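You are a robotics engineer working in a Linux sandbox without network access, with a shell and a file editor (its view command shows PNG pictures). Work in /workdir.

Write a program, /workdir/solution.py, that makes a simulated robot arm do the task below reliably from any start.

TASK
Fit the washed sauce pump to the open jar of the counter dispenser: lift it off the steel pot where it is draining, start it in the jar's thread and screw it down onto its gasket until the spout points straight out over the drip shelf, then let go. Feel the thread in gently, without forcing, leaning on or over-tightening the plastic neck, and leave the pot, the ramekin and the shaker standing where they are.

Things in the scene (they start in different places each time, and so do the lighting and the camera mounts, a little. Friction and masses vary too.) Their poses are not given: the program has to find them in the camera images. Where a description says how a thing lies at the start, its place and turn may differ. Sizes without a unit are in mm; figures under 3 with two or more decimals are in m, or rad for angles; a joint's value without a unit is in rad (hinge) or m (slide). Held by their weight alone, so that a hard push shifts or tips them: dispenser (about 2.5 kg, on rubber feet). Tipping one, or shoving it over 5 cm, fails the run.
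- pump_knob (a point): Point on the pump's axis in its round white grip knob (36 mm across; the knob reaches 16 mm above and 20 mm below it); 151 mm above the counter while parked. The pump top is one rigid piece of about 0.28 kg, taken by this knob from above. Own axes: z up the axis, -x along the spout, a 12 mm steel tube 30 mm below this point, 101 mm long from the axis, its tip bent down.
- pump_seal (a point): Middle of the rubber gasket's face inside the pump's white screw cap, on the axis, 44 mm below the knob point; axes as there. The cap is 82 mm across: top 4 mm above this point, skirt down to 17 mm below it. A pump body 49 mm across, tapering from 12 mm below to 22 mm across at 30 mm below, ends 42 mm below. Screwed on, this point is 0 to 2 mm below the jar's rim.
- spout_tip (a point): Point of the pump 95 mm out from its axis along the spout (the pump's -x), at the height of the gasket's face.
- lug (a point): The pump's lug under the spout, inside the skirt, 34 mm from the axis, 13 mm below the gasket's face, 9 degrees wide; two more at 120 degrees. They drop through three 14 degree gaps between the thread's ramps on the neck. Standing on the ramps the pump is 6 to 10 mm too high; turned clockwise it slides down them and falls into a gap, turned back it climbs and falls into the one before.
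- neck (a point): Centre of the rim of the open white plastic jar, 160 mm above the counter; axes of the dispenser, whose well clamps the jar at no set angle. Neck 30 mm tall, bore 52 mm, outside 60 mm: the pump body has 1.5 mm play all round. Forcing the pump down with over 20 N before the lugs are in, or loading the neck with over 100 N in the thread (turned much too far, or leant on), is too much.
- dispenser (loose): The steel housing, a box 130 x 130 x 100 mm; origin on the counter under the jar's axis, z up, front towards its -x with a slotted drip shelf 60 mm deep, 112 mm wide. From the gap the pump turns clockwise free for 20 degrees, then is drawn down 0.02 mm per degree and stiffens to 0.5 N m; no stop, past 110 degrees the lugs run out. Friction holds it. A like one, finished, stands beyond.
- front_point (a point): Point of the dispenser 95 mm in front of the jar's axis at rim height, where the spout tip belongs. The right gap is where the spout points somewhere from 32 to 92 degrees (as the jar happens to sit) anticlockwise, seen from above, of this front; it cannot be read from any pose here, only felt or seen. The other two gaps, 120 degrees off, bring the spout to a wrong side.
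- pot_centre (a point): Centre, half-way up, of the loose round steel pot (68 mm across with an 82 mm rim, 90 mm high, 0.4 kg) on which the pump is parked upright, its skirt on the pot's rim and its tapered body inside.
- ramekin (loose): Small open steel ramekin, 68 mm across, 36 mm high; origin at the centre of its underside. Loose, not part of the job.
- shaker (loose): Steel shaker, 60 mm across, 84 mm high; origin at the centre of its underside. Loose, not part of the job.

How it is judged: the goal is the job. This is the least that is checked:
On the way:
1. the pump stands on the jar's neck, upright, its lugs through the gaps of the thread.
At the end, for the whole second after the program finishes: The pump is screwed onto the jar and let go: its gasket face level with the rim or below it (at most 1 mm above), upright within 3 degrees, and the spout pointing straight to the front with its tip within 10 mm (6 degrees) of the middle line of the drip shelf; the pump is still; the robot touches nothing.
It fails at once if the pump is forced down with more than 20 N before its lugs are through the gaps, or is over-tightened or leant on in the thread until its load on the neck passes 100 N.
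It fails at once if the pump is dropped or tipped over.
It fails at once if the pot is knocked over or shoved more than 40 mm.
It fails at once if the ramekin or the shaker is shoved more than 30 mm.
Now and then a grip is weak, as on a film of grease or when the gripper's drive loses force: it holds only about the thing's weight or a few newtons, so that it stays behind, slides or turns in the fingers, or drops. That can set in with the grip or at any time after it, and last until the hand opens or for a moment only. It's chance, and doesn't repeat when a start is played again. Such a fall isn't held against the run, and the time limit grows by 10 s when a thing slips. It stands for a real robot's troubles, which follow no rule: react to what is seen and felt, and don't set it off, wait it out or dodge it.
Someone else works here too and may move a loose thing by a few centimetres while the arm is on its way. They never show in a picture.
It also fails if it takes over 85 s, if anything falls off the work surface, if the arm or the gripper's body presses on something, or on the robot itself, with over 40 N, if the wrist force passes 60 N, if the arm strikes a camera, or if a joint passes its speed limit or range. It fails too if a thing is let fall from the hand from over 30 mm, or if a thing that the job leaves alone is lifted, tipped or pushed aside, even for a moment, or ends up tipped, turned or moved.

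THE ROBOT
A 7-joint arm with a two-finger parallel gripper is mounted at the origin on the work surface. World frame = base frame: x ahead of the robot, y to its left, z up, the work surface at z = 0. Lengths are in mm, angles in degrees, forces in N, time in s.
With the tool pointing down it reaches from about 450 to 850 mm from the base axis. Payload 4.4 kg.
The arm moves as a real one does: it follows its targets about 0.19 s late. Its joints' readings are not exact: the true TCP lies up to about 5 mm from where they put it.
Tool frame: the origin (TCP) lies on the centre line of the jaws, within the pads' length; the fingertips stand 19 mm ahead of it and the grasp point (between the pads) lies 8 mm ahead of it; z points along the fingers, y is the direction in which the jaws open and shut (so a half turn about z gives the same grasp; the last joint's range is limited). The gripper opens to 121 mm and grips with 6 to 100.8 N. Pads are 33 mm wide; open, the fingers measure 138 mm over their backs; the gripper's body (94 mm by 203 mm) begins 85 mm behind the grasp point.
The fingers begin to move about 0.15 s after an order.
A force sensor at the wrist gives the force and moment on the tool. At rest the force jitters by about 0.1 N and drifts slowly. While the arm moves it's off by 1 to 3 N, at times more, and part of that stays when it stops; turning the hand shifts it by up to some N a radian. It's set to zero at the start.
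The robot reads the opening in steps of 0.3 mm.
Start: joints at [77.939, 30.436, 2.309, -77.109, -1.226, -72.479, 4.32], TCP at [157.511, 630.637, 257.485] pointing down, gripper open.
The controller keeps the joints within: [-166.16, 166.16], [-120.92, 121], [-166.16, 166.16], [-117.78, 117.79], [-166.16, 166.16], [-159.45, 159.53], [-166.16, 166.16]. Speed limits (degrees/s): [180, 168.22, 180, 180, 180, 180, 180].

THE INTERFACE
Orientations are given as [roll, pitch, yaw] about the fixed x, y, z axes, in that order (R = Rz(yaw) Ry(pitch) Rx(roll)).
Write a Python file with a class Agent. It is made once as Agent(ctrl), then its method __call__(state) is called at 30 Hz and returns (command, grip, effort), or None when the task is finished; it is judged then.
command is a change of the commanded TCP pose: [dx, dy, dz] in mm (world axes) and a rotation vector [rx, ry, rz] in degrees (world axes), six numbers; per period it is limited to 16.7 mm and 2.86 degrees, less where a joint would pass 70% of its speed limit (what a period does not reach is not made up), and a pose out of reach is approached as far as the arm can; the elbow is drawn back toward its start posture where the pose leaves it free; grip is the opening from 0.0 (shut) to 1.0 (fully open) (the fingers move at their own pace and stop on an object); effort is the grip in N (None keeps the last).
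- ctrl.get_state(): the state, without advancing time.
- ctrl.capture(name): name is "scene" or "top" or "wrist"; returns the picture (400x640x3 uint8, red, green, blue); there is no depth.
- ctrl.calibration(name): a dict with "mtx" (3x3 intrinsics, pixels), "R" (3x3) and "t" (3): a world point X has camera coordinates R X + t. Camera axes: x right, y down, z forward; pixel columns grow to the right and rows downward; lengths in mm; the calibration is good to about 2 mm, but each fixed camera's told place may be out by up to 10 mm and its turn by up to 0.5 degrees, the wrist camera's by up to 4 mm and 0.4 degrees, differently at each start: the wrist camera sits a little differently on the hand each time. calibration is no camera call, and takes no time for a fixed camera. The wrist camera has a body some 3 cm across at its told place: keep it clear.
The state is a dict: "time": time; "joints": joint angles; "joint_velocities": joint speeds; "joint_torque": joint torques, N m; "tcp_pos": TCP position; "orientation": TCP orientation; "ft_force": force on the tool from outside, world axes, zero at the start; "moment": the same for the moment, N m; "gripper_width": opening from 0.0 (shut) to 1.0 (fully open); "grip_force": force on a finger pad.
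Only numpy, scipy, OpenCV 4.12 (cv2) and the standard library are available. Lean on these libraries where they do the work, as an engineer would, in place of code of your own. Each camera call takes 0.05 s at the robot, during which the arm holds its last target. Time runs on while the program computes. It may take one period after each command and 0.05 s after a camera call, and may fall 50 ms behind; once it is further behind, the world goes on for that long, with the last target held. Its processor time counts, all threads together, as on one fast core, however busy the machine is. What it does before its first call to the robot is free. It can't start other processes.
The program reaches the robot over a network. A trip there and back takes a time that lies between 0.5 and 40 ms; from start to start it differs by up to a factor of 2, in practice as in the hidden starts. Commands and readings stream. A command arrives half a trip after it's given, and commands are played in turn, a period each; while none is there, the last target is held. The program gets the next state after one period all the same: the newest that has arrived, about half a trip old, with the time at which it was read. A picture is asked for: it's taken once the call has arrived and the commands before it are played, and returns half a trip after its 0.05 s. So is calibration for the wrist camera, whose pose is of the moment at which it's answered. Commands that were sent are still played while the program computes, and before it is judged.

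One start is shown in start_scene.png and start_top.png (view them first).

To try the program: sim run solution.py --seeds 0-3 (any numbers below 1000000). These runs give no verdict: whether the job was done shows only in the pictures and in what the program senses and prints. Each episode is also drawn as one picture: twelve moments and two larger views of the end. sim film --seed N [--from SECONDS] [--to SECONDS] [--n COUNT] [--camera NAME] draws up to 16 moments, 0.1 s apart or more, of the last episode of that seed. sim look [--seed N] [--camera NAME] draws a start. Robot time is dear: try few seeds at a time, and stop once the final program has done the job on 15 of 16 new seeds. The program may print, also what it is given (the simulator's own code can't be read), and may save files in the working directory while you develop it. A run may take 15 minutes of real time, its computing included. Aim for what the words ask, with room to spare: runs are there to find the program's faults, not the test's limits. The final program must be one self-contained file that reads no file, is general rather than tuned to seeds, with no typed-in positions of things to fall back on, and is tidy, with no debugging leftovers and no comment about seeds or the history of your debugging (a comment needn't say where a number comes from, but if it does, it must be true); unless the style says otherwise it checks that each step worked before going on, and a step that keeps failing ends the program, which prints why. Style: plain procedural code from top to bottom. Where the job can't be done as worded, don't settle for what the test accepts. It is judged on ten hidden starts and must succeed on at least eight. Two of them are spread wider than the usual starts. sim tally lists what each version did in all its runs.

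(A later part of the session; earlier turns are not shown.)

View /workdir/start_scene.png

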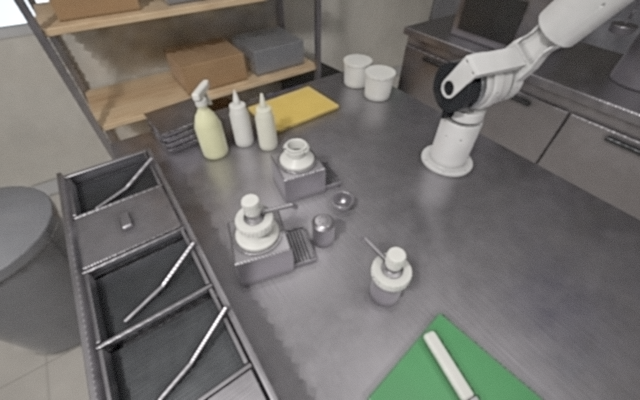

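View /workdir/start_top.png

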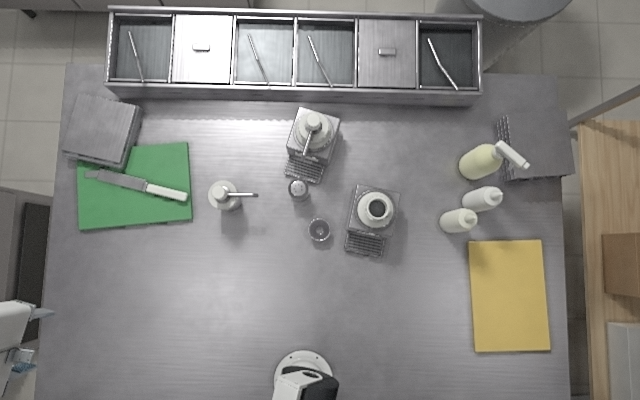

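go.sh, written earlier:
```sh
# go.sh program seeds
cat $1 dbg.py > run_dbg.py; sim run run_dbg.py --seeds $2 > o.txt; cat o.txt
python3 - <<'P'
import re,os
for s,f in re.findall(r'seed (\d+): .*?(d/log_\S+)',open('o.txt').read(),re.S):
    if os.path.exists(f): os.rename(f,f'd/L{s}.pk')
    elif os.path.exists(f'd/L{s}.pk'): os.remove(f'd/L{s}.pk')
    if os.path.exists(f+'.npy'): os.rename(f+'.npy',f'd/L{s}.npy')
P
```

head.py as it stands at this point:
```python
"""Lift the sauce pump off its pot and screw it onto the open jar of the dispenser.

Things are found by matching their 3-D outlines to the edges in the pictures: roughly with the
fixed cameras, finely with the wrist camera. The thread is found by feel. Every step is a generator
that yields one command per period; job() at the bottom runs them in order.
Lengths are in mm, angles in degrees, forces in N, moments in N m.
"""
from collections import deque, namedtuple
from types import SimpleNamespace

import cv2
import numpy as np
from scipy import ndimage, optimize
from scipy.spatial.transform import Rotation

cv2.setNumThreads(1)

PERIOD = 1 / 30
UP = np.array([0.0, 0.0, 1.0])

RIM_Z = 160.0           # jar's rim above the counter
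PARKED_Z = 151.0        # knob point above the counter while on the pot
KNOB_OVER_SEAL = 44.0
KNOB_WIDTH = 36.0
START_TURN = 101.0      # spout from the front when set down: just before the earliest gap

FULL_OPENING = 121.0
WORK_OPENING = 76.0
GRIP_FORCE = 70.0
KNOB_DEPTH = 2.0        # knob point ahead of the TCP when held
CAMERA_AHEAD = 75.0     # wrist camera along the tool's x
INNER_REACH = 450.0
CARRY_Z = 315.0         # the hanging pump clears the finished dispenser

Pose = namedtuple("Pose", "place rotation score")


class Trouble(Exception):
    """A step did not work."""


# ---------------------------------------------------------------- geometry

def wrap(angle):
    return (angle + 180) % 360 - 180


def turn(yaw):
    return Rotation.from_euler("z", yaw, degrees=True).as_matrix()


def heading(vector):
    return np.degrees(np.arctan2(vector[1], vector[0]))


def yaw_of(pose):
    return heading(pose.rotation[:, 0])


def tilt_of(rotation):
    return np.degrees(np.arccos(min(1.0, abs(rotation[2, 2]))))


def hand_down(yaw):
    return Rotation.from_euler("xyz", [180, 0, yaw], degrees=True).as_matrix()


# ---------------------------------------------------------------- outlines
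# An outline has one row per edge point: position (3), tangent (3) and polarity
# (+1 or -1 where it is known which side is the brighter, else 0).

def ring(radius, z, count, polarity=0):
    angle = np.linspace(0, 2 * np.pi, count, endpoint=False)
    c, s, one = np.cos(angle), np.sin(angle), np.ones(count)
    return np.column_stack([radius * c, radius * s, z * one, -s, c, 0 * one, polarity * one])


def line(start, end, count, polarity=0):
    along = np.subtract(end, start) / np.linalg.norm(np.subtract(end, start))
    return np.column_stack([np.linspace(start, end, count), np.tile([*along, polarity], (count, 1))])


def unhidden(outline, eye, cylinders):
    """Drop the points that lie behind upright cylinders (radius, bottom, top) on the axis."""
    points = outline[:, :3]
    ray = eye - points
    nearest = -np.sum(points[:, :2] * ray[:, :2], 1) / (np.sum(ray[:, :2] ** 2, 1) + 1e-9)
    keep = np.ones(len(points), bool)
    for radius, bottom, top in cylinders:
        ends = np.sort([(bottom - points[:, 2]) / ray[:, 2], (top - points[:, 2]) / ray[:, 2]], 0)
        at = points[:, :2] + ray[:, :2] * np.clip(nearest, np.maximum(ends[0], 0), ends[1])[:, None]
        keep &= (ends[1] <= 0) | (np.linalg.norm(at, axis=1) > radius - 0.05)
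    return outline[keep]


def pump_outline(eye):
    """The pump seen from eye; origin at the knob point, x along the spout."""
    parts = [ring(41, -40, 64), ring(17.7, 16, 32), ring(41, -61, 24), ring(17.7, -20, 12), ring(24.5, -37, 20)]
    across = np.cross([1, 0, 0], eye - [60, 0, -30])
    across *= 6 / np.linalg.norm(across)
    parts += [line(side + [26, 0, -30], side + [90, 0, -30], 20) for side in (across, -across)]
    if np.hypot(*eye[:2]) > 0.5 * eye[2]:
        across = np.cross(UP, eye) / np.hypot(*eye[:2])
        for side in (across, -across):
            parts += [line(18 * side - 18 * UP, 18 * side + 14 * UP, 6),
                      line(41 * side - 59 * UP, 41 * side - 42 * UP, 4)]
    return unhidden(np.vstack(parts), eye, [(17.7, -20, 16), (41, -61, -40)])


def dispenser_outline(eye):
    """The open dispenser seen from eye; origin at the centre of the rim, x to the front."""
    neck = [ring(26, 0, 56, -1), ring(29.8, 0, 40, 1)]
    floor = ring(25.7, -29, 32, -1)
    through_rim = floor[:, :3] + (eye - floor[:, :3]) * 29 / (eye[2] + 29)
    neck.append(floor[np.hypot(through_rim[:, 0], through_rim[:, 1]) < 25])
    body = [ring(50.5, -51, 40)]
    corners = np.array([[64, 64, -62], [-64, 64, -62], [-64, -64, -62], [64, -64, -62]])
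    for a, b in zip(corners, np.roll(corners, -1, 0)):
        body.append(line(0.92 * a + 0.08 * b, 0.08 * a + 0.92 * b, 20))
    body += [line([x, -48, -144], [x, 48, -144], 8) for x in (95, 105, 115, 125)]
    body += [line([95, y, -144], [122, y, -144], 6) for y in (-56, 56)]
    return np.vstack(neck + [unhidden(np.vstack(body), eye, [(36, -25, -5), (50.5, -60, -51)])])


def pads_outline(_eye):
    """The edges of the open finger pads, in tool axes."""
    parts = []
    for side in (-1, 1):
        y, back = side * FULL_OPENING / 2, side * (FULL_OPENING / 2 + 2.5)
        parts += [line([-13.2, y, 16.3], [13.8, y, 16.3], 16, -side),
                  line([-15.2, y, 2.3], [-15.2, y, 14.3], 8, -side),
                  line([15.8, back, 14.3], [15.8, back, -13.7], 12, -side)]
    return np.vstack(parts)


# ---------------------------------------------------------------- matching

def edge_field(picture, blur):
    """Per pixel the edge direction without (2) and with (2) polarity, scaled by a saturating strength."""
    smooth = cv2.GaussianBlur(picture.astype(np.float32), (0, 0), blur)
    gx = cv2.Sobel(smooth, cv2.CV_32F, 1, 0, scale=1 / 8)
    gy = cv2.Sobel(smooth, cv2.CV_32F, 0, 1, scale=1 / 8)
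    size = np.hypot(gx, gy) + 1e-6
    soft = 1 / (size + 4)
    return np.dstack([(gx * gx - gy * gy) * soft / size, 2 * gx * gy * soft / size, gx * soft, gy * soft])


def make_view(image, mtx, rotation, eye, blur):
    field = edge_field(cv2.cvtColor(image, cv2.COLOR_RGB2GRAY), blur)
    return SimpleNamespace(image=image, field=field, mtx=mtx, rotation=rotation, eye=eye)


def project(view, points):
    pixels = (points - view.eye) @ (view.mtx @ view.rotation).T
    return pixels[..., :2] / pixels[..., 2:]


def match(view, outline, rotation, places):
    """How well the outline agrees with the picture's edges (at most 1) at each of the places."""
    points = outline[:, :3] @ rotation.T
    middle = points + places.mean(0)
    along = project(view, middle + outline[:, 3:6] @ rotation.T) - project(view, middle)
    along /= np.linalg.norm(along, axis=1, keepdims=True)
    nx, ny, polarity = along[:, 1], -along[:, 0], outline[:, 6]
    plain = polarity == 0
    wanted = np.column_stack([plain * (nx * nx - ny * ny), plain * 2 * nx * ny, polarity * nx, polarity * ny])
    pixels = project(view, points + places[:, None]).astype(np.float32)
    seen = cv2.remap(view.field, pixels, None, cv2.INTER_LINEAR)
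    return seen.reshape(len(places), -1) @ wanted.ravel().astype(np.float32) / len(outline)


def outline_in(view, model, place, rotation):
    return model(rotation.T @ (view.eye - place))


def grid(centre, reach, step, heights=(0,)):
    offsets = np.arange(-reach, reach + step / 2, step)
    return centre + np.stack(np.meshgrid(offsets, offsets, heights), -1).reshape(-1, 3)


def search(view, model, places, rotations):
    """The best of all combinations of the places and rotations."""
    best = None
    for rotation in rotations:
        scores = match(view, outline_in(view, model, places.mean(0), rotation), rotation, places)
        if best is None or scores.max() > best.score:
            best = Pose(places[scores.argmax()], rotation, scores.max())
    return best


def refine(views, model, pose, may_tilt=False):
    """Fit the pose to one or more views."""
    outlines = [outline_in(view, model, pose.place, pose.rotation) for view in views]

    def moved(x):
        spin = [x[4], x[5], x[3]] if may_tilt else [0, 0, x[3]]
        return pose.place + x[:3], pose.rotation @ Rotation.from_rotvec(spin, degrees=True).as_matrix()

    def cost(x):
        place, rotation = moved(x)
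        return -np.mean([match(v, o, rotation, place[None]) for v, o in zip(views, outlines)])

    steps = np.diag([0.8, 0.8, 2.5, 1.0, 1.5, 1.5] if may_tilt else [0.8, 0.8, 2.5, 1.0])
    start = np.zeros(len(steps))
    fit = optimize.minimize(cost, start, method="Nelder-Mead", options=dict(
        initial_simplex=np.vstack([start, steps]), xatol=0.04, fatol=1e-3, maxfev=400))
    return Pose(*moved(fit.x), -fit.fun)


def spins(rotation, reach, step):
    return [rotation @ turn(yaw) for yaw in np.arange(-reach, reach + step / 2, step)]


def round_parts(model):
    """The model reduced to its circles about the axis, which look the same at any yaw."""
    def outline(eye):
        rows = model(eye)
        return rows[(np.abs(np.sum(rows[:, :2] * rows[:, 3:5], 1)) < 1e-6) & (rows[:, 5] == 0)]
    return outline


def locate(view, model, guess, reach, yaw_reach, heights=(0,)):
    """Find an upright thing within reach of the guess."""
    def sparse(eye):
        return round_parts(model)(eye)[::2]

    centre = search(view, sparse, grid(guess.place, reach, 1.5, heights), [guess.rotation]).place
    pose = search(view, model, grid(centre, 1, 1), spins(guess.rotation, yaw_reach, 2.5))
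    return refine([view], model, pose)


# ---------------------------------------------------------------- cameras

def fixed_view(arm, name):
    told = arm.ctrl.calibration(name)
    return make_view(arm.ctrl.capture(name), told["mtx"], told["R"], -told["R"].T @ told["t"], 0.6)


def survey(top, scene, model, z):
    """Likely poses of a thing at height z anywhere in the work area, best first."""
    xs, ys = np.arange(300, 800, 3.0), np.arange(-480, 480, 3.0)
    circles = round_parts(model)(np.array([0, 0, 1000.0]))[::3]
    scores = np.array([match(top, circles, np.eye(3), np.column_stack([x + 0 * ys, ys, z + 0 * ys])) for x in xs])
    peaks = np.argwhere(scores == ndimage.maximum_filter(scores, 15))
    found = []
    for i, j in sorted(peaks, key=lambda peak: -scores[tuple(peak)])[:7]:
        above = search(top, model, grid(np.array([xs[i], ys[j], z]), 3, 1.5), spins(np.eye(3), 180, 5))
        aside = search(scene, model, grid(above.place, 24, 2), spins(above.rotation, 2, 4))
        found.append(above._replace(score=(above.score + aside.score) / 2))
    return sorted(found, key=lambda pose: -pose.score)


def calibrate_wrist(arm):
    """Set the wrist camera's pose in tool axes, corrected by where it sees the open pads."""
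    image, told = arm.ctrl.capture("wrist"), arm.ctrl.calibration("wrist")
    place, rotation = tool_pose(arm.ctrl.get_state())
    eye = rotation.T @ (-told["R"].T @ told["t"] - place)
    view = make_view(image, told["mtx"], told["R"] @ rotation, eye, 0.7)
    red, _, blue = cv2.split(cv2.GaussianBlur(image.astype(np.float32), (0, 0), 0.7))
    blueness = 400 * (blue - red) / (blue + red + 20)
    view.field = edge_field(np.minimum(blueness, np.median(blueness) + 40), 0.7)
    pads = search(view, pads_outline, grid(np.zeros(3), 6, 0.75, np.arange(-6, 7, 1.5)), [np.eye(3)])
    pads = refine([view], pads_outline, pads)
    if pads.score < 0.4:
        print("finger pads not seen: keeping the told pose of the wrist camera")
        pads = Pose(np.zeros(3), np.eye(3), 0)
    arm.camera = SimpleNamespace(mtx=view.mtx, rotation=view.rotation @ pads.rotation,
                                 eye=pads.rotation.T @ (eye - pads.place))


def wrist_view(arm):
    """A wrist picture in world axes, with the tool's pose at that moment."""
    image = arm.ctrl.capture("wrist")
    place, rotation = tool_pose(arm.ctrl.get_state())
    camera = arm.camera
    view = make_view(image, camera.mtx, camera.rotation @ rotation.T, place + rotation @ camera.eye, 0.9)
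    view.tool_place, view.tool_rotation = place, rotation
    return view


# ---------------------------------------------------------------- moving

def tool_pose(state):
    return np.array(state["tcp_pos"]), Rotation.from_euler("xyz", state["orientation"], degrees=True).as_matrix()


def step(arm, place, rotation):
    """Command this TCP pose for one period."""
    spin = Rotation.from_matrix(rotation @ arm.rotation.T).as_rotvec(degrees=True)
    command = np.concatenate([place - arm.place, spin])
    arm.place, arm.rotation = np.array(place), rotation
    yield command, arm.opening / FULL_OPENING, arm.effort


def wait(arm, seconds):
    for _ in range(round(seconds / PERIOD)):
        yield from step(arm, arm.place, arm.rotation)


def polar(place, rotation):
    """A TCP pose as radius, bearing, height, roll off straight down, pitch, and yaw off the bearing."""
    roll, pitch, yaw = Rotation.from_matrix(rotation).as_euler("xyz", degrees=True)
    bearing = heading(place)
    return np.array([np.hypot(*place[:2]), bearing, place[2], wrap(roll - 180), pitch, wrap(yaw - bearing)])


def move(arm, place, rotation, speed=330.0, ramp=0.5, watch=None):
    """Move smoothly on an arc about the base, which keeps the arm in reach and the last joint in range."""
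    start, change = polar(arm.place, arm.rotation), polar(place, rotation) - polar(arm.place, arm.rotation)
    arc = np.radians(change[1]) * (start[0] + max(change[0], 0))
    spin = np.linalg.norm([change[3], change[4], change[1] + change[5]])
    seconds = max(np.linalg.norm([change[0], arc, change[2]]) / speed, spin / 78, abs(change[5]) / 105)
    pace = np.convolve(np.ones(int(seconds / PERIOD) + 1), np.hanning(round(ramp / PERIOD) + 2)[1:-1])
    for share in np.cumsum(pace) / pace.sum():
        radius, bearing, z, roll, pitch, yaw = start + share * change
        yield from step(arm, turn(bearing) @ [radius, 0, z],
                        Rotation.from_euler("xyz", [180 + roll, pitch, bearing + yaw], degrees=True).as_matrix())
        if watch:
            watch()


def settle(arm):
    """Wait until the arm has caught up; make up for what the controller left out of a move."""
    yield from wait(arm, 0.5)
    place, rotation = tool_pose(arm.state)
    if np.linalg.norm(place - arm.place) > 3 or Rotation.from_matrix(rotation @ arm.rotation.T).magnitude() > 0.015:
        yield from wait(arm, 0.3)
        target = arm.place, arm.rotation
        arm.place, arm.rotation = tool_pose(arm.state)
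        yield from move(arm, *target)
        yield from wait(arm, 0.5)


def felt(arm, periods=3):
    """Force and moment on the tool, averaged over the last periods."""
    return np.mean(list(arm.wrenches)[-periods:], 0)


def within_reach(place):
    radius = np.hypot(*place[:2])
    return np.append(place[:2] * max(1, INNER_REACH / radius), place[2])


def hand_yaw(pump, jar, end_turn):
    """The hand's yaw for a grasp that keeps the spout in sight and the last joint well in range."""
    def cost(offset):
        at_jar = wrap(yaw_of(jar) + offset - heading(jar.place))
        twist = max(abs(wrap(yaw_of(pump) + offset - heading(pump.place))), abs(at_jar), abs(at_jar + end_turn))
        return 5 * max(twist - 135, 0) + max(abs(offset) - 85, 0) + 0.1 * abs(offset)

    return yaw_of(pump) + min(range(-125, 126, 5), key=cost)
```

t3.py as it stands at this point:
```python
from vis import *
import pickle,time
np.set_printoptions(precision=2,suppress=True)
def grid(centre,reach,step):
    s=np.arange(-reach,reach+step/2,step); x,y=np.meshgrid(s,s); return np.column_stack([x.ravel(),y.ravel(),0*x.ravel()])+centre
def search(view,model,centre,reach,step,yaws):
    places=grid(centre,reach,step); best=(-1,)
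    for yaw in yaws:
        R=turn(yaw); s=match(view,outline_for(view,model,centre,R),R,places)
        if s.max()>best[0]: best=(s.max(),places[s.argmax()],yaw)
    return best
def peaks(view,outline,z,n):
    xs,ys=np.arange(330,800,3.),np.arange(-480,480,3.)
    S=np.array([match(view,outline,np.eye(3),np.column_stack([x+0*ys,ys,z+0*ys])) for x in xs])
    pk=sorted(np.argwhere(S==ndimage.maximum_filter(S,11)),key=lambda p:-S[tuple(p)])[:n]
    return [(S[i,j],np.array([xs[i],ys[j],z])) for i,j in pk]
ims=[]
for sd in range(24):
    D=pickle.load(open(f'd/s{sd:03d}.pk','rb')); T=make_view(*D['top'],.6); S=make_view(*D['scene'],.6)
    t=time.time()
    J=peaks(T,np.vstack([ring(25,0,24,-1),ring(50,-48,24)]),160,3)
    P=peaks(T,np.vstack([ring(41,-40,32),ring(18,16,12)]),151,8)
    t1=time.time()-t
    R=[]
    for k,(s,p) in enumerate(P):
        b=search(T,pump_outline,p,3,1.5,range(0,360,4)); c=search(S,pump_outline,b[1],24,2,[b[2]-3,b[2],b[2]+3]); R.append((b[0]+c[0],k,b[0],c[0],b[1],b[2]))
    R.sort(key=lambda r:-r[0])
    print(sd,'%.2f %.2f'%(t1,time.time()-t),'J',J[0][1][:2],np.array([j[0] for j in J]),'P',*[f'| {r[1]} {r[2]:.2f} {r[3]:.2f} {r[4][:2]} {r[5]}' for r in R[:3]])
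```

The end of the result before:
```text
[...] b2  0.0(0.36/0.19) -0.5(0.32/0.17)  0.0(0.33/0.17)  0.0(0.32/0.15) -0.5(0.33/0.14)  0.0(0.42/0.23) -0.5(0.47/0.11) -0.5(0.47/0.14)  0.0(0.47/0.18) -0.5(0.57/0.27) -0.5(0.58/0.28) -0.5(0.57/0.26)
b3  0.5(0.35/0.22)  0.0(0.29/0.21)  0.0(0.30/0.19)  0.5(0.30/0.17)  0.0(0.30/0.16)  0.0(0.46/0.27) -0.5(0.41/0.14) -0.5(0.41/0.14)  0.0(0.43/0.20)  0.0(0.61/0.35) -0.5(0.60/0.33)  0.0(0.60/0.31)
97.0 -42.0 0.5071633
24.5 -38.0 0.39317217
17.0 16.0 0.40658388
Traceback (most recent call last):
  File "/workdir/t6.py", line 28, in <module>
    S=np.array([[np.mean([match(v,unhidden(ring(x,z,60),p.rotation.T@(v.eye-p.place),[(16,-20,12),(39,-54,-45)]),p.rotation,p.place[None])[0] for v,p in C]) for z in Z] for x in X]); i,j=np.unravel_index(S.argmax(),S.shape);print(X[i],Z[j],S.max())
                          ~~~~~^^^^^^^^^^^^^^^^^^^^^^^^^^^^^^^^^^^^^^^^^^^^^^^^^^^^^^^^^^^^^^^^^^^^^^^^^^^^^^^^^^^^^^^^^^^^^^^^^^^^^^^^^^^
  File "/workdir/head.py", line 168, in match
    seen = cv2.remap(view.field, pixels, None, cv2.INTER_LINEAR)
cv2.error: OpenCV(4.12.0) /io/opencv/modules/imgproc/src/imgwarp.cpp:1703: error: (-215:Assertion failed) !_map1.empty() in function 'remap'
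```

```bash
cd /workdir; python3 - <<'E'
s=open('head.py').read()
a=s.index('def pump_outline'); b=s.index('def pads_outline')
s=s[:a]+'''def pump_outline(eye):
    """The pump seen from eye; origin at the knob point, x along the spout."""
    parts = [ring(41, -40, 64), ring(17.4, 16, 32), ring(41, -61, 24), ring(17.4, -20, 12), ring(24.5, -38, 20)]
    # The steel spout shows little outline, but its shading runs along it and stops beside it.
    across = np.cross([1, 0, 0], eye - [60, 0, -30])
    across /= np.linalg.norm(across)
    for offset in (-5.8, -2.5, 2.5, 5.8):
        parts.append(line(offset * across + [26, 0, -30], offset * across + [90, 0, -30], 14))
    for offset in (-9, 9):
        beside = line(offset * across + [44, 0, -30], offset * across + [90, 0, -30], 9)
        beside[:, 3:6] = across
        parts.append(beside)
    tip = ring(6, -42, 14)
    parts.append(tip[tip[:, 0] > 0] + [97, 0, 0, 0, 0, 0, 0])
    if np.hypot(*eye[:2]) > 0.5 * eye[2]:
        across = np.cross(UP, eye) / np.hypot(*eye[:2])
        for side in (across, -across):
            parts += [line(18 * side - 18 * UP, 18 * side + 14 * UP, 6),
                      line(41 * side - 59 * UP, 41 * side - 42 * UP, 4)]
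    return unhidden(np.vstack(parts), eye, [(17.4, -20, 16), (41, -61, -40)])


def housing_outline(eye):
    """The dispenser without its neck, seen from eye; origin at the centre of the rim, x to the front."""
    parts = [ring(50.5, -51, 40)]
    corners = np.array([[64, 64, -62], [-64, 64, -62], [-64, -64, -62], [64, -64, -62]])
    for a, b in zip(corners, np.roll(corners, -1, 0)):
        parts.append(line(0.92 * a + 0.08 * b, 0.08 * a + 0.92 * b, 20))
    parts += [line([x, -48, -144], [x, 48, -144], 8) for x in (95, 105, 115, 125)]
    parts += [line([95, y, -144], [122, y, -144], 6) for y in (-56, 56)]
    return unhidden(np.vstack(parts), eye, [(36, -25, -5), (50.5, -60, -51)])


def dispenser_outline(eye):
    """The housing with the open neck: its rim, and the lower end of its bore as seen through the rim."""
    lower_end = ring(25.7, -29, 32, -1)
    at_rim = lower_end[:, :3] + (eye - lower_end[:, :3]) * 29 / (eye[2] + 29)
    return np.vstack([ring(26, 0, 56, -1), ring(29.8, 0, 40, 1),
                      lower_end[np.hypot(at_rim[:, 0], at_rim[:, 1]) < 25], housing_outline(eye)])


'''+s[b:]
a=s.index('def refine'); b=s.index('def spins')
s=s[:a]+'''def refine(views, model, pose, free="xy yaw"):
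    """Fit the named freedoms of the pose to one or more views."""
    outlines = [outline_in(view, model, pose.place, pose.rotation) for view in views]
    steps = np.diag([0.8, 0.8, 2.5, 1.5, 1.5, 1.0])[[True, True, "z" in free, "tilt" in free, "tilt" in free, True]]

    def moved(x):
        change = x @ steps
        return pose.place + change[:3], pose.rotation @ Rotation.from_rotvec(change[3:], degrees=True).as_matrix()

    def cost(x):
        place, rotation = moved(x)
        return -np.mean([match(v, o, rotation, place[None]) for v, o in zip(views, outlines)])

    start = np.zeros(len(steps))
    fit = optimize.minimize(cost, start, method="Nelder-Mead", options=dict(
        initial_simplex=np.vstack([start, np.eye(len(steps))]), xatol=0.05, fatol=1e-3, maxfev=400))
    return Pose(*moved(fit.x), -fit.fun)


'''+s[b:]
a=s.index('def locate'); b=s.index('# ---------------------------------------------------------------- cameras')
s=s[:a]+'''def locate(view, model, guess, reach, yaw_reach, heights=(0,), free="xy yaw"):
    """Find an upright thing within reach of the guess."""
    def sparse(eye):
        return round_parts(model)(eye)[::2]

    centre = search(view, sparse, grid(guess.place, reach, 1.5, heights), [guess.rotation]).place
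    pose = search(view, model, grid(centre, 1, 1), spins(guess.rotation, yaw_reach, 2))
    return refine([view], model, pose, free)


'''+s[b:]
s=s.replace('refine([view], pads_outline, pads)','refine([view], pads_outline, pads, "xyz yaw")')
s=s.replace('''def hand_yaw(pump, jar, end_turn):
    """The hand's yaw for a grasp that keeps the spout in sight and the last joint well in range."""''','''def grasp_rotation(pump, jar):
    """A grasp with the spout off to one side but in sight, and the last joint well in range throughout."""''')
s=s.replace('abs(at_jar + end_turn))','abs(at_jar + START_TURN))').replace('max(abs(offset) - 85, 0) + 0.1 * abs(offset)','abs(abs(offset) - 70)').replace('return yaw_of(pump) + min(range(-125, 126, 5), key=cost)','return hand_down(yaw_of(pump) + min(range(-125, 126, 5), key=cost))')
s=s.replace('''CAMERA_AHEAD = 75.0     # wrist camera along the tool's x\n''','')
s=s.replace('''Pose = namedtuple''','''PUMP_WEIGHT = 2.7
PRESS = 5.0             # push on the neck while turning, the pump's weight included
TOUCH = 2.0             # more than this counts as contact
SEATED = 3.5            # gasket over the rim: between lugs in (0) and on the ramps (6 or more)
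SURE = 0.25             # least match score of a thing that is really there

Pose = namedtuple''',1)
open('head.py','w').write(s)
E
cat > tail.py <<'E'

# ---------------------------------------------------------------- looking

def look_from_above(arm, place, rotation, height, ahead):
    """Take a wrist picture from a TCP height, with the place so far along the tool's x."""
    target = within_reach(np.append(place[:2], height) - ahead * rotation[:, 0])
    yield from move(arm, target, rotation)
    yield from settle(arm)
    return wrist_view(arm)


def measure_pump(arm, guess, jar, yaw_reach):
    """The standing pump's pose from two views, straight down and slanted. Ends with the hand over the knob."""
    rotation = grasp_rotation(guess, jar)
    for _ in range(3):
        first = yield from look_from_above(arm, guess.place, rotation, guess.place[2] + 105, 60)
        rough = locate(first, pump_outline, guess, 66, yaw_reach, free="xyz yaw")
        if rough.score < SURE or abs(rough.place[2] - guess.place[2]) > 20:
            raise Trouble("the pump is not where it was expected")
        if abs(wrap(yaw_of(rough) - yaw_of(guess))) > 10:
            rotation = grasp_rotation(rough, jar)
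        guess = rough._replace(place=np.append(rough.place[:2], guess.place[2]))
        yield from move(arm, guess.place + 55 * UP, rotation)
        yield from settle(arm)
        second = wrist_view(arm)
        close = locate(second, pump_outline, rough, 45, 10)
        if np.linalg.norm(close.place - rough.place) < 5:
            return refine([first, second], pump_outline, rough, "xyz yaw"), second
    raise Trouble("the two views of the pump disagree")


def in_tool(view, pose):
    return Pose(view.tool_rotation.T @ (pose.place - view.tool_place), view.tool_rotation.T @ pose.rotation, pose.score)


def has_slipped(arm, view):
    """Whether the pump has moved in the fingers. If so, arm.hold is set to where it is now."""
    if arm.state["gripper_width"] * FULL_OPENING < KNOB_WIDTH - 8:
        raise Trouble("the pump has left the fingers")
    expected = Pose(view.tool_place + view.tool_rotation @ arm.hold.place, view.tool_rotation @ arm.hold.rotation, 0)
    near = refine([view], pump_outline, expected)
    far = locate(view, pump_outline, expected, 6, 30, np.arange(-33, 10, 3.0))
    far = refine([view], pump_outline, far, "xyz yaw tilt")
    shift, spin = np.linalg.norm(near.place - expected.place), abs(wrap(yaw_of(near) - yaw_of(expected)))
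    DBG(arm, 'hold', in_tool(view, near).place, spin, near.score, in_tool(view, far).place, tilt_of(far.rotation), far.score, arm.state["grip_force"], felt(arm)[:3])
    if shift < 1.6 and spin < 3 and far.score < near.score + 0.08:
        return False
    print("the pump has slipped in the fingers")
    arm.hold = in_tool(view, far)
    return True


# ---------------------------------------------------------------- handling

def tool_for(arm, knob, yaw):
    """The TCP pose that puts the held pump upright at this knob point and spout direction."""
    rotation = turn(yaw) @ arm.hold.rotation.T
    return knob - rotation @ arm.hold.place, rotation


def grasp(arm, pump):
    """Come down over the knob, make sure that it is still there, and close on it."""
    rest = felt(arm)

    def watch():
        if np.linalg.norm(felt(arm, 2)[:3] - rest[:3]) > 9:
            raise Trouble("the fingers met something on the way to the knob")

    yield from move(arm, pump.place + KNOB_DEPTH * UP, arm.rotation, speed=60, ramp=0.4, watch=watch)
    yield from settle(arm)
    view = wrist_view(arm)
    now = locate(view, pump_outline, pump, 24, 0)
    if np.linalg.norm(now.place - pump.place) > 3.5:
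        raise Trouble("the pump has been moved")
    arm.unloaded = felt(arm, 6) - [0, 0, PUMP_WEIGHT, 0, 0, 0]
    arm.opening = 0.0
    for _ in range(60):
        yield from wait(arm, PERIOD)
        if arm.state["grip_force"] > 0.5 * GRIP_FORCE:
            break
    yield from wait(arm, 0.25)
    if abs(arm.state["gripper_width"] * FULL_OPENING - KNOB_WIDTH) > 4:
        raise Trouble("the fingers did not close on the knob")
    view = wrist_view(arm)
    held = in_tool(view, refine([view], pump_outline, pump))
    DBG(arm, 'grasp', now.place - pump.place, held.place, wrap(heading(view.tool_rotation @ held.rotation[:, 0]) - yaw_of(pump)), held.score, arm.state["grip_force"])
    arm.hold = held._replace(rotation=hand_down(0).T @ turn(heading(hand_down(0) @ held.rotation[:, 0])))


def release(arm):
    """Open the fingers and rise clear of the knob."""
    arm.opening = WORK_OPENING
    for _ in range(45):
        if arm.state["gripper_width"] * FULL_OPENING > WORK_OPENING - 4:
            break
        yield from wait(arm, PERIOD)
    yield from move(arm, arm.place + 55 * UP, arm.rotation, speed=150, ramp=0.4)


def lift_off_pot(arm):
    """Lift a little, and go on only if the pump has come along; else put it back."""
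    start = arm.place
    yield from move(arm, start + 14 * UP, arm.rotation, speed=50, ramp=0.3)
    yield from settle(arm)
    if has_slipped(arm, wrist_view(arm)):
        rest = felt(arm)
        while arm.place[2] > start[2] and felt(arm, 2)[2] - rest[2] < TOUCH + 1:
            yield from step(arm, arm.place - 5 * PERIOD * UP, arm.rotation)
        raise Trouble("the grip did not hold the pump")
    yield from move(arm, np.append(arm.place[:2], CARRY_Z), arm.rotation, speed=200)


def carry_to_jar(arm, jar):
    """Bring the pump over the neck, body just above the rim. Returns the jar's pose and whether the grip held."""
    slipped = False
    rim_z = jar.place[2]
    for _ in range(3):
        place, rotation = tool_for(arm, jar.place + (KNOB_OVER_SEAL + 75) * UP, yaw_of(jar) + START_TURN)
        if np.linalg.norm(arm.place[:2] - place[:2]) > 60:
            yield from move(arm, within_reach(np.append(place[:2], CARRY_Z) - 85 * rotation[:, 0]), rotation, speed=250)
        view = yield from look_from_above(arm, jar.place, rotation, place[2], 85)
        slipped |= has_slipped(arm, view)
        jar = locate(view, dispenser_outline, jar, 60, 30, free="xyz yaw")
        DBG(arm, 'jar', jar.place, rim_z, yaw_of(jar), jar.score)
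        if jar.score < SURE + 0.1:
            raise Trouble("the open jar is not where it was expected")
        jar = refine([view], dispenser_outline, jar._replace(place=np.append(jar.place[:2], rim_z)))
        before = refine([view], housing_outline, jar)
        yield from move(arm, *tool_for(arm, jar.place + (KNOB_OVER_SEAL + 56) * UP, yaw_of(jar) + START_TURN), speed=150)
        yield from settle(arm)
        view = wrist_view(arm)
        slipped |= has_slipped(arm, view)
        after = search(view, housing_outline, grid(jar.place, 45, 1.5), [jar.rotation])
        DBG(arm, 'housing', after.place - before.place, after.score, before.score, refine([view], housing_outline, jar).place - before.place)
        if np.linalg.norm(after.place - before.place) < 4:
            return jar, slipped
    raise Trouble("the dispenser does not stay where it was seen")


# ---------------------------------------------------------------- feeling the thread in

def held_pump(arm, jar):
    """By the arm's readings: the gasket's height over the rim, and the spout's turn from the front."""
    place, rotation = tool_pose(arm.state)
    height = (place + rotation @ arm.hold.place)[2] - KNOB_OVER_SEAL - jar.place[2]
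    return height, wrap(heading(rotation @ arm.hold.rotation[:, 0]) - yaw_of(jar))


def load(arm):
    """What the neck does to the held pump: force (3) and moment (3)."""
    return felt(arm, 2) - arm.unloaded


def comply(arm, climb, spin):
    """For one period, rise and turn about the pump's axis at these rates, giving way to sideways force."""
    force = load(arm)[:3]
    if np.linalg.norm(force) > 16:
        yield from move(arm, arm.place + 1.5 * force / np.linalg.norm(force), arm.rotation, ramp=0.1)
        raise Trouble("the pump is jammed on the neck")
    give = np.clip(0.5 * np.sign(force[:2]) * np.maximum(np.abs(force[:2]) - 1.2, 0), -4, 4)
    knob = arm.place + arm.rotation @ arm.hold.place + PERIOD * np.append(give, climb)
    rotation = turn(spin * PERIOD) @ arm.rotation
    yield from step(arm, knob - rotation @ arm.hold.place, rotation)


def pressing(arm):
    """The climb rate that brings the push on the neck to PRESS."""
    push = load(arm)[2]
    return 0.25 * (push - PRESS) - 1.2 * np.clip(1 - push / TOUCH, 0, 1)


def set_on_neck(arm, jar):
    """Lower the pump body into the bore until the lugs stand on the ramps."""
    rest = felt(arm)

    def watch():
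        if felt(arm, 2)[2] - rest[2] > 6:
            raise Trouble("the pump's body met the rim")

    above = jar.place + (KNOB_OVER_SEAL + 19) * UP
    if held_pump(arm, jar)[0] > 22:
        yield from move(arm, *tool_for(arm, above, yaw_of(jar) + START_TURN), speed=35, ramp=0.4, watch=watch)
    yield from wait(arm, 0.5)
    arm.unloaded = felt(arm, 6)
    for _ in range(round(12 / PERIOD)):
        height, push = held_pump(arm, jar)[0], load(arm)[2]
        if height < 12 and push > TOUCH + 1:
            DBG(arm, 'touch', height, load(arm))
            return
        if height < -3:
            raise Trouble("no ramps felt under the lugs")
        yield from comply(arm, -4.5 if height > 13 and push < TOUCH else pressing(arm), 0)
    raise Trouble("the pump's body does not go into the bore")


def find_gap(arm, jar):
    """Turn clockwise while the ramps carry the pump, and follow it down where they stop doing so."""
    for _ in range(round(18 / PERIOD)):
        height, spout = held_pump(arm, jar)
        push, drag = load(arm)[[2, 5]]
        if height < SEATED and push > TOUCH + 1:
            DBG(arm, 'gap', height, spout, load(arm))
            return
        if height < -3 or spout < 22:
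            break
        if drag > 0.15:     # a lug has crossed the gap and met the next ramp
            spin = 4
        else:
            spin = -10 if push > TOUCH and height >= SEATED else 0
        yield from comply(arm, pressing(arm), spin)
    raise Trouble("the lugs did not drop through the gaps")


def screw_to_front(arm, jar):
    """Turn the seated pump until the spout points to the front."""
    for _ in range(round(14 / PERIOD)):
        height, spout = held_pump(arm, jar)
        drag = load(arm)[5]
        if abs(spout) < 0.3:
            DBG(arm, 'front', height, spout, load(arm))
            return
        if abs(drag) > 0.8 or abs(drag - (arm.wrenches[-7][5] - arm.unloaded[5])) > 0.35:
            for _ in range(10):
                yield from comply(arm, 0, 10 * np.sign(drag))
            raise Trouble("the thread is too stiff")
        if height < -4.5:
            raise Trouble("the fingers slide down the knob")
        yield from comply(arm, pressing(arm), -np.clip(2 * spout, -13, 13))
    raise Trouble("the spout did not reach the front")


def turn_back_to_start(arm, jar):
    """Raise a pump that stands on the ramps just clear of them, and turn it to before the right gap."""
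    while held_pump(arm, jar)[0] < 12:
        if load(arm)[2] < -7:
            raise Trouble("the pump does not come off the ramps")
        yield from comply(arm, 4, 0)
    knob = arm.place + arm.rotation @ arm.hold.place
    yield from move(arm, *tool_for(arm, knob, yaw_of(jar) + START_TURN), ramp=1.0)


# ---------------------------------------------------------------- the job

def job(arm):
    calibrate_wrist(arm)
    top, scene = fixed_view(arm, "top"), fixed_view(arm, "scene")
    jar = survey(top, scene, dispenser_outline, RIM_Z)[0]
    guesses = [g for g in survey(top, scene, pump_outline, PARKED_Z) if np.linalg.norm(g.place - jar.place) > 90]
    DBG(arm, 'survey', jar.place, yaw_of(jar), jar.score, guesses[0].place, yaw_of(guesses[0]), guesses[0].score, guesses[1].score)
    arm.opening = WORK_OPENING
    pump, on_jar = guesses[0], False

    for _ in range(6):
        try:
            pump, view = yield from measure_pump(arm, pump, jar, 180)
            DBG(arm, 'pump', pump.place, yaw_of(pump), pump.score)
        except Trouble as trouble:
            print(f"stopping: {trouble}")
            return
        if on_jar:
            under = jar._replace(place=np.append(pump.place[:2], jar.place[2]))
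            jar = refine([view], housing_outline, search(view, housing_outline, grid(under.place, 1, 1), spins(jar.rotation, 10, 1)))
            height, spout = pump.place[2] - KNOB_OVER_SEAL - jar.place[2], wrap(yaw_of(pump) - yaw_of(jar))
            DBG(arm, 'check', height, spout, yaw_of(jar), jar.score)
            if height < SEATED and abs(spout) < 2.5:
                print(f"done: the pump is screwed down, its spout {spout:+.1f} degrees from the front")
                return
        else:
            jar.place[2] = pump.place[2] + RIM_Z - PARKED_Z
        try:
            yield from grasp(arm, pump)
            if not on_jar:
                yield from lift_off_pot(arm)
                jar, slipped = yield from carry_to_jar(arm, jar)
                on_jar = True
                yield from set_on_neck(arm, jar)
                if slipped:
                    raise Trouble("the pump sits badly in the fingers")
                yield from find_gap(arm, jar)
            elif height > SEATED:
                yield from turn_back_to_start(arm, jar)
                yield from set_on_neck(arm, jar)
                yield from find_gap(arm, jar)
            yield from screw_to_front(arm, jar)
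        except Trouble as trouble:
            print(f"{arm.state['time']:.1f} s: {trouble}; letting go to look again")
        if on_jar:
            pump = Pose(jar.place + KNOB_OVER_SEAL * UP, turn(yaw_of(jar) + held_pump(arm, jar)[1]), 0)
        yield from release(arm)
    print("stopping: the pump is still not on after repeated tries")


class Agent:
    def __init__(self, ctrl):
        state = ctrl.get_state()
        place, rotation = tool_pose(state)
        self.arm = SimpleNamespace(
            ctrl=ctrl, state=state, wrenches=deque(maxlen=30),
            place=place, rotation=rotation, opening=FULL_OPENING, effort=GRIP_FORCE,    # as commanded
            camera=None,        # the wrist camera in tool axes
            hold=None,          # the held pump in tool axes
            unloaded=None)      # the force sensor's reading with the pump hanging free
        self.commands = job(self.arm)

    def __call__(self, state):
        self.arm.state = state
        self.arm.wrenches.append(np.concatenate([state["ft_force"], state["moment"]]))
        return next(self.commands, None)
E
cat >> dbg.py <<'E'
np.set_printoptions(precision=2,suppress=True,linewidth=200)
def DBG(arm,*a): print('  %.1f'%arm.state['time'],*[round(float(x),2) if isinstance(x,(float,np.floating)) else x for x in a])
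E
cat > t3.py <<'E'
from head import *
import pickle,time
np.set_printoptions(precision=2,suppress=True,linewidth=200)
for sd in range(24):
    D=pickle.load(open(f'd/s{sd:03d}.pk','rb')); T,S=[make_view(D[n][0],D[n][1]['mtx'],D[n][1]['R'],-D[n][1]['R'].T@D[n][1]['t'],.6) for n in('top','scene')]
    t=time.time(); J=survey(T,S,dispenser_outline,160.); P=survey(T,S,pump_outline,151.)
    P=[g for g in P if np.linalg.norm(g.place - J[0].place) > 90]
    print(sd,'%.2f'%(time.time()-t),*[f'| {r.place[:2]} {yaw_of(r):.0f} {r.score:.2f}' for r in J[:2]+P[:2]])
E
python3 t3.py; cat head.py tail.py > v2.py; bash go.sh v2.py 2-5
```

```text
0 1.09 | [547.5 214.5] 160 0.60 | [742.5   6. ] -180 0.30 | [ 570.  -157.5] 150 0.45 | [760.5   7.5] -180 0.24
1 1.08 | [ 540.  -103.5] -165 0.47 | [705.  160.5] -165 0.34 | [423.  274.5] -10 0.35 | [721.5 168. ] -170 0.30
2 1.06 | [525.  130.5] 165 0.52 | [750. -27.] -170 0.28 | [ 535.5 -277.5] 65 0.44 | [760.5 -21. ] -170 0.28
3 0.95 | [ 498.  -184.5] -175 0.45 | [753.   -7.5] 5 0.30 | [609.  136.5] 150 0.47 | [765.    1.5] -180 0.30
4 1.07 | [504. 201.] 160 0.54 | [720.   16.5] -165 0.32 | [ 549. -306.] 25 0.45 | [736.5  18. ] -165 0.31
5 0.98 | [ 448.5 -301.5] 175 0.44 | [744.  -13.5] -180 0.32 | [480. 186.] -20 0.46 | [762.  -13.5] -180 0.26
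6 0.97 | [528. 201.] 175 0.51 | [729.   37.5] 175 0.32 | [ 499.5 -202.5] -30 0.40 | [744.  39.] 175 0.24
7 1.02 | [ 603. -141.] 165 0.50 | [712.5  24. ] -180 0.36 | [618.  166.5] -160 0.42 | [729.   25.5] -180 0.29
8 0.96 | [492. 243.] -170 0.47 | [712.5 -36. ] 170 0.27 | [ 466.5 -283.5] 65 0.35 | [726.  -34.5] 170 0.24
9 0.96 | [ 496.5 -201. ] -170 0.42 | [ 718.5 -118.5] 165 0.31 | [490.5  79.5] -105 0.45 | [ 736.5 -124.5] 165 0.23
10 0.97 | [525. 153.] 165 0.55 | [730.5 -24. ] 170 0.32 | [ 495. -363.] 160 0.44 | [745.5 -24. ] 170 0.25
11 1.01 | [585. 192.] 160 0.51 | [703.5 -60. ] 170 0.30 | [ 498.  -277.5] 110 0.42 | [720. -60.] 170 0.25
12 0.95 | [ 631.5 -319.5] 165 0.47 | [720.  57.] -155 0.26 | [379.5 312. ] 35 0.45 | [732.  51.] -160 0.29
13 0.95 | [ 564.  -202.5] 170 0.44 | [754.5   1.5] 175 0.28 | [541.5 253.5] 20 0.42 | [766.5  13.5] -180 0.27
14 0.96 | [ 478.5 -274.5] -165 0.46 | [708. -21.] 160 0.31 | [469.5 259.5] 35 0.45 | [721.5 -24. ] 160 0.27
15 0.95 | [502.5 174. ] 165 0.52 | [738. 138.] -180 0.29 | [ 511.5 -321. ] 140 0.40 | [753.  139.5] -180 0.32
16 0.95 | [ 427.5 -328.5] 175 0.38 | [741.   0.] -180 0.33 | [534.  87.] -130 0.47 | [757.5   3. ] -180 0.40
17 0.96 | [603. 189.] 175 0.58 | [730.5  28.5] -180 0.31 | [ 505.5 -265.5] -85 0.48 | [750.  27.] -180 0.26
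18 1.08 | [ 636.  -151.5] 165 0.47 | [750.   13.5] -175 0.32 | [423. 168.] -80 0.46 | [765.  15.] -180 0.32
19 0.96 | [ 537. -264.] 160 0.45 | [739.5  36. ] -175 0.35 | [574.5 294. ] 105 0.46 | [754.5  39. ] -170 0.29
20 1.00 | [ 577.5 -213. ] -180 0.50 | [703.5 -21. ] -175 0.29 | [469.5 135. ] -55 0.48 | [718.5 -19.5] -170 0.30
21 0.96 | [550.5 160.5] 165 0.54 | [750.  18.] -180 0.36 | [ 610.5 -157.5] -35 0.49 | [765.   16.5] -180 0.29
22 0.96 | [ 574.5 -210. ] -175 0.43 | [724.5 -18. ] -5 0.25 | [501.   73.5] -140 0.41 | [736.5  -9. ] 165 0.27
23 0.95 | [670.5 163.5] 165 0.59 | [741.  -9.] -180 0.31 | [ 418.5 -160.5] 5 0.46 | [759. -12.] -180 0.30
seed 2: ran (45.48 s, 1.63 s of it while the program computed)
  peaks (forces smoothed over 0.04 s; joint_speed as a share of its limit): {'wrist_N': 6.42, 'joint_speed': 0.42}
  printed:
    d/log_41.1367.pk
      0.0 survey [525.  130.5 160. ] 165.0 0.52 [ 535.5 -277.5  151. ] 65.0 0.44 0.28
      7.2 pump [ 527.07 -283.42  153.54] 68.99 0.48
      9.9 grasp [0.28 0.17 0.  ] [-0.18 -0.51  2.71] -0.78 0.21 70.0
      11.0 hold [-0.05 -0.44  2.71] 2.38 0.23 [-0.31 -0.96  5.36] 0.59 0.28 70.0 [-0.19 -0.34 -2.93]
      16.4 hold [0.46 0.2  2.71] 1.29 0.27 [-0.27  0.03  6.06] 0.21 0.31 70.0 [ 0.31  0.08 -2.5 ]
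      16.4 jar [515.77 124.62 156.12] 162.54 166.2 0.69
      18.2 hold [ 0.12 -0.03  2.71] 0.09 0.24 [-0.04 -0.12  4.72] 0.23 0.31 70.0 [ 0.06  0.12 -2.57]
      18.2 housing [-0.21 -1.79  0.  ] 0.43 0.58 [ 0.2  -1.18  0.  ]
      25.1 touch 7.1 [-0.47 -0.29  3.3   0.    0.12 -0.02]
      33.2 gap -0.12 60.67 [-0.82 -0.36  3.13 -0.04  0.14 -0.02]
      38.3 front -0.52 0.29 [-3.3  -1.57  6.58 -0.3   0.6   0.3 ]
      44.0 pump [517.95 126.22 205.66] 165.52 0.48
      44.0 check -0.88 2.38 163.14 0.46
    done: the pump is screwed down, its spout +2.4 degrees from the front
seed 3: ran (39.63 s, 1.59 s of it while the program computed)
  peaks (forces smoothed over 0.04 s; joint_speed as a share of its limit): {'wrist_N': 5.01, 'joint_speed': 0.53}; upsets: ['dispenser was moved 25 mm at 13.2 s']
  printed:
    d/log_21.6659.pk
      0.0 survey [ 498.  -184.5  160. ] -175.0 0.45 [609.  136.5 151. ] 150.0 0.47 0.31
      6.3 pump [611.62 139.04 149.89] 149.75 0.53
      9.1 grasp [-0.57  0.66  0.  ] [ 0.23 -0.1   2.68] -0.37 0.4 69.99
      10.2 hold [ 0.02 -0.29  2.68] 0.1 0.4 [-0.24 -0.49  3.23] 0.49 0.41 69.98 [-0.44 -0.48 -3.94]
      15.0 hold [ 1.35 -0.66  2.69] 0.12 0.4 [ 0.85 -1.19  5.37] 0.44 0.43 70.0 [-0.58 -0.24 -4.  ]
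      15.0 jar [ 482.59 -158.86  156.09] 158.89 -175.22 0.64
      16.8 hold [ 1.2  -0.87  2.69] 0.17 0.37 [ 0.72 -1.22  5.37] 0.56 0.38 70.0 [-0.28 -0.64 -4.03]
      16.8 housing [2.72 1.33 0.  ] 0.23 0.48 [1.43 0.36 0.  ]
      21.9 touch 10.19 [-0.27 -1.56  3.01 -0.47  0.    0.01]
      29.2 gap 2.89 61.0 [-0.74 -0.09  3.43 -0.02  0.09 -0.02]
      34.2 front 2.65 0.27 [-1.99  1.09  6.41  0.25  0.47  0.22]
      38.2 pump [ 484.08 -159.44  202.9 ] -175.46 0.5
      38.2 check 0.01 -0.23 -175.23 0.49
    done: the pump is screwed down, its spout -0.2 degrees from the front
seed 4: ran (45.69 s, 1.62 s of it while the program computed)
  peaks (forces smoothed over 0.04 s; joint_speed as a share of its limit): {'wrist_N': 8.03, 'joint_speed': 0.42}
  printed:
    d/log_16.3752.pk
      0.0 survey [504. 201. 160.] 160.0 0.54 [ 549. -306.  151.] 25.0 0.45 0.31
      7.3 pump [ 558.17 -313.97  151.42] 28.64 0.47
      10.0 grasp [0.22 0.49 0.  ] [-0.33  0.24  2.7 ] 0.19 0.27 70.0
      11.2 hold [-0.3   0.27  2.7 ] 0.01 0.27 [ 0.25 -0.58 -0.6 ] 0.32 0.27 70.0 [ 0.77  1.16 -2.92]
      17.0 hold [-0.55  0.13  2.7 ] 0.21 0.22 [-0.3   0.39  0.5 ] 0.22 0.23 70.0 [ 0.82 -0.22 -2.76]
      17.0 jar [512.1  198.55 158.77] 160.42 162.81 0.66
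      18.7 hold [-0.49  0.05  2.7 ] 0.21 0.22 [-1.19 -1.1   9.89] 1.06 0.23 70.0 [ 0.96 -0.29 -3.09]
      18.7 housing [ 2.76 -0.03  0.  ] 0.41 0.54 [0.3  0.51 0.  ]
      25.1 touch 6.89 [-1.06 -0.14  3.45  0.02  0.17 -0.  ]
      33.1 gap -0.25 64.35 [-0.52 -0.35  3.02 -0.09 -0.17 -0.06]
      38.5 front -0.53 0.27 [-1.21 -1.88  6.46 -0.67  0.03  0.25]
      44.2 pump [512.78 199.17 202.23] 163.3 0.46
      44.2 check -2.18 1.05 162.25 0.51
    done: the pump is screwed down, its spout +1.1 degrees from the front
seed 5: ran (41.89 s, 1.64 s of it while the program computed)
  peaks (forces smoothed over 0.04 s; joint_speed as a share of its limit): {'wrist_N': 5.71, 'joint_speed': 0.15}
  printed:
    d/log_21.9289.pk
      0.0 survey [ 448.5 -301.5  160. ] 175.0 0.44 [480. 186. 151.] -20.0 0.46 0.26
      5.9 pump [481.13 183.21 151.5 ] -20.43 0.56
      8.5 grasp [-0.62  0.12  0.  ] [-0.6  -0.3   2.47] 0.44 0.35 69.99
      9.7 hold [-0.71 -0.42  2.47] 0.59 0.36 [-0.6  -0.44  1.41] 0.13 0.36 69.98 [ 0.53 -0.45 -2.67]
      14.7 hold [-0.97  0.21  2.47] 0.1 0.35 [-0.44  0.66 -0.92] 0.87 0.35 69.98 [ 0.71 -0.43 -3.34]
      14.7 jar [ 450.03 -309.8   162.65] 160.5 171.28 0.66
      16.5 hold [-0.93  0.38  2.47] 0.09 0.37 [-0.96  0.4   0.59] 0.41 0.36 69.98 [ 1.15 -0.86 -3.43]
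      16.5 housing [-3.1   0.51  0.  ] 0.29 0.53 [-1.59  1.6   0.  ]
      22.6 touch 7.52 [ 0.04  0.5   3.46  0.16  0.06 -0.03]
      32.5 gap 0.1 47.33 [ 0.14  0.73  3.53  0.32 -0.09 -0.07]
      36.6 front 0.0 0.29 [-1.   -0.01  7.52 -0.03  0.06  0.09]
      40.5 pump [ 450.6  -308.7   204.02] 172.4 0.52
      40.5 check -0.47 0.74 171.66 0.53
    done: the pump is screwed down, its spout +0.7 degrees from the front
seed 2 drawn, picture: /workdir/pics/film_33_2.png
seed 3 drawn, picture: /workdir/pics/film_33_3.png
seed 4 drawn, picture: /workdir/pics/film_33_4.png
seed 5 drawn, picture: /workdir/pics/film_33_5.png
4 run
```

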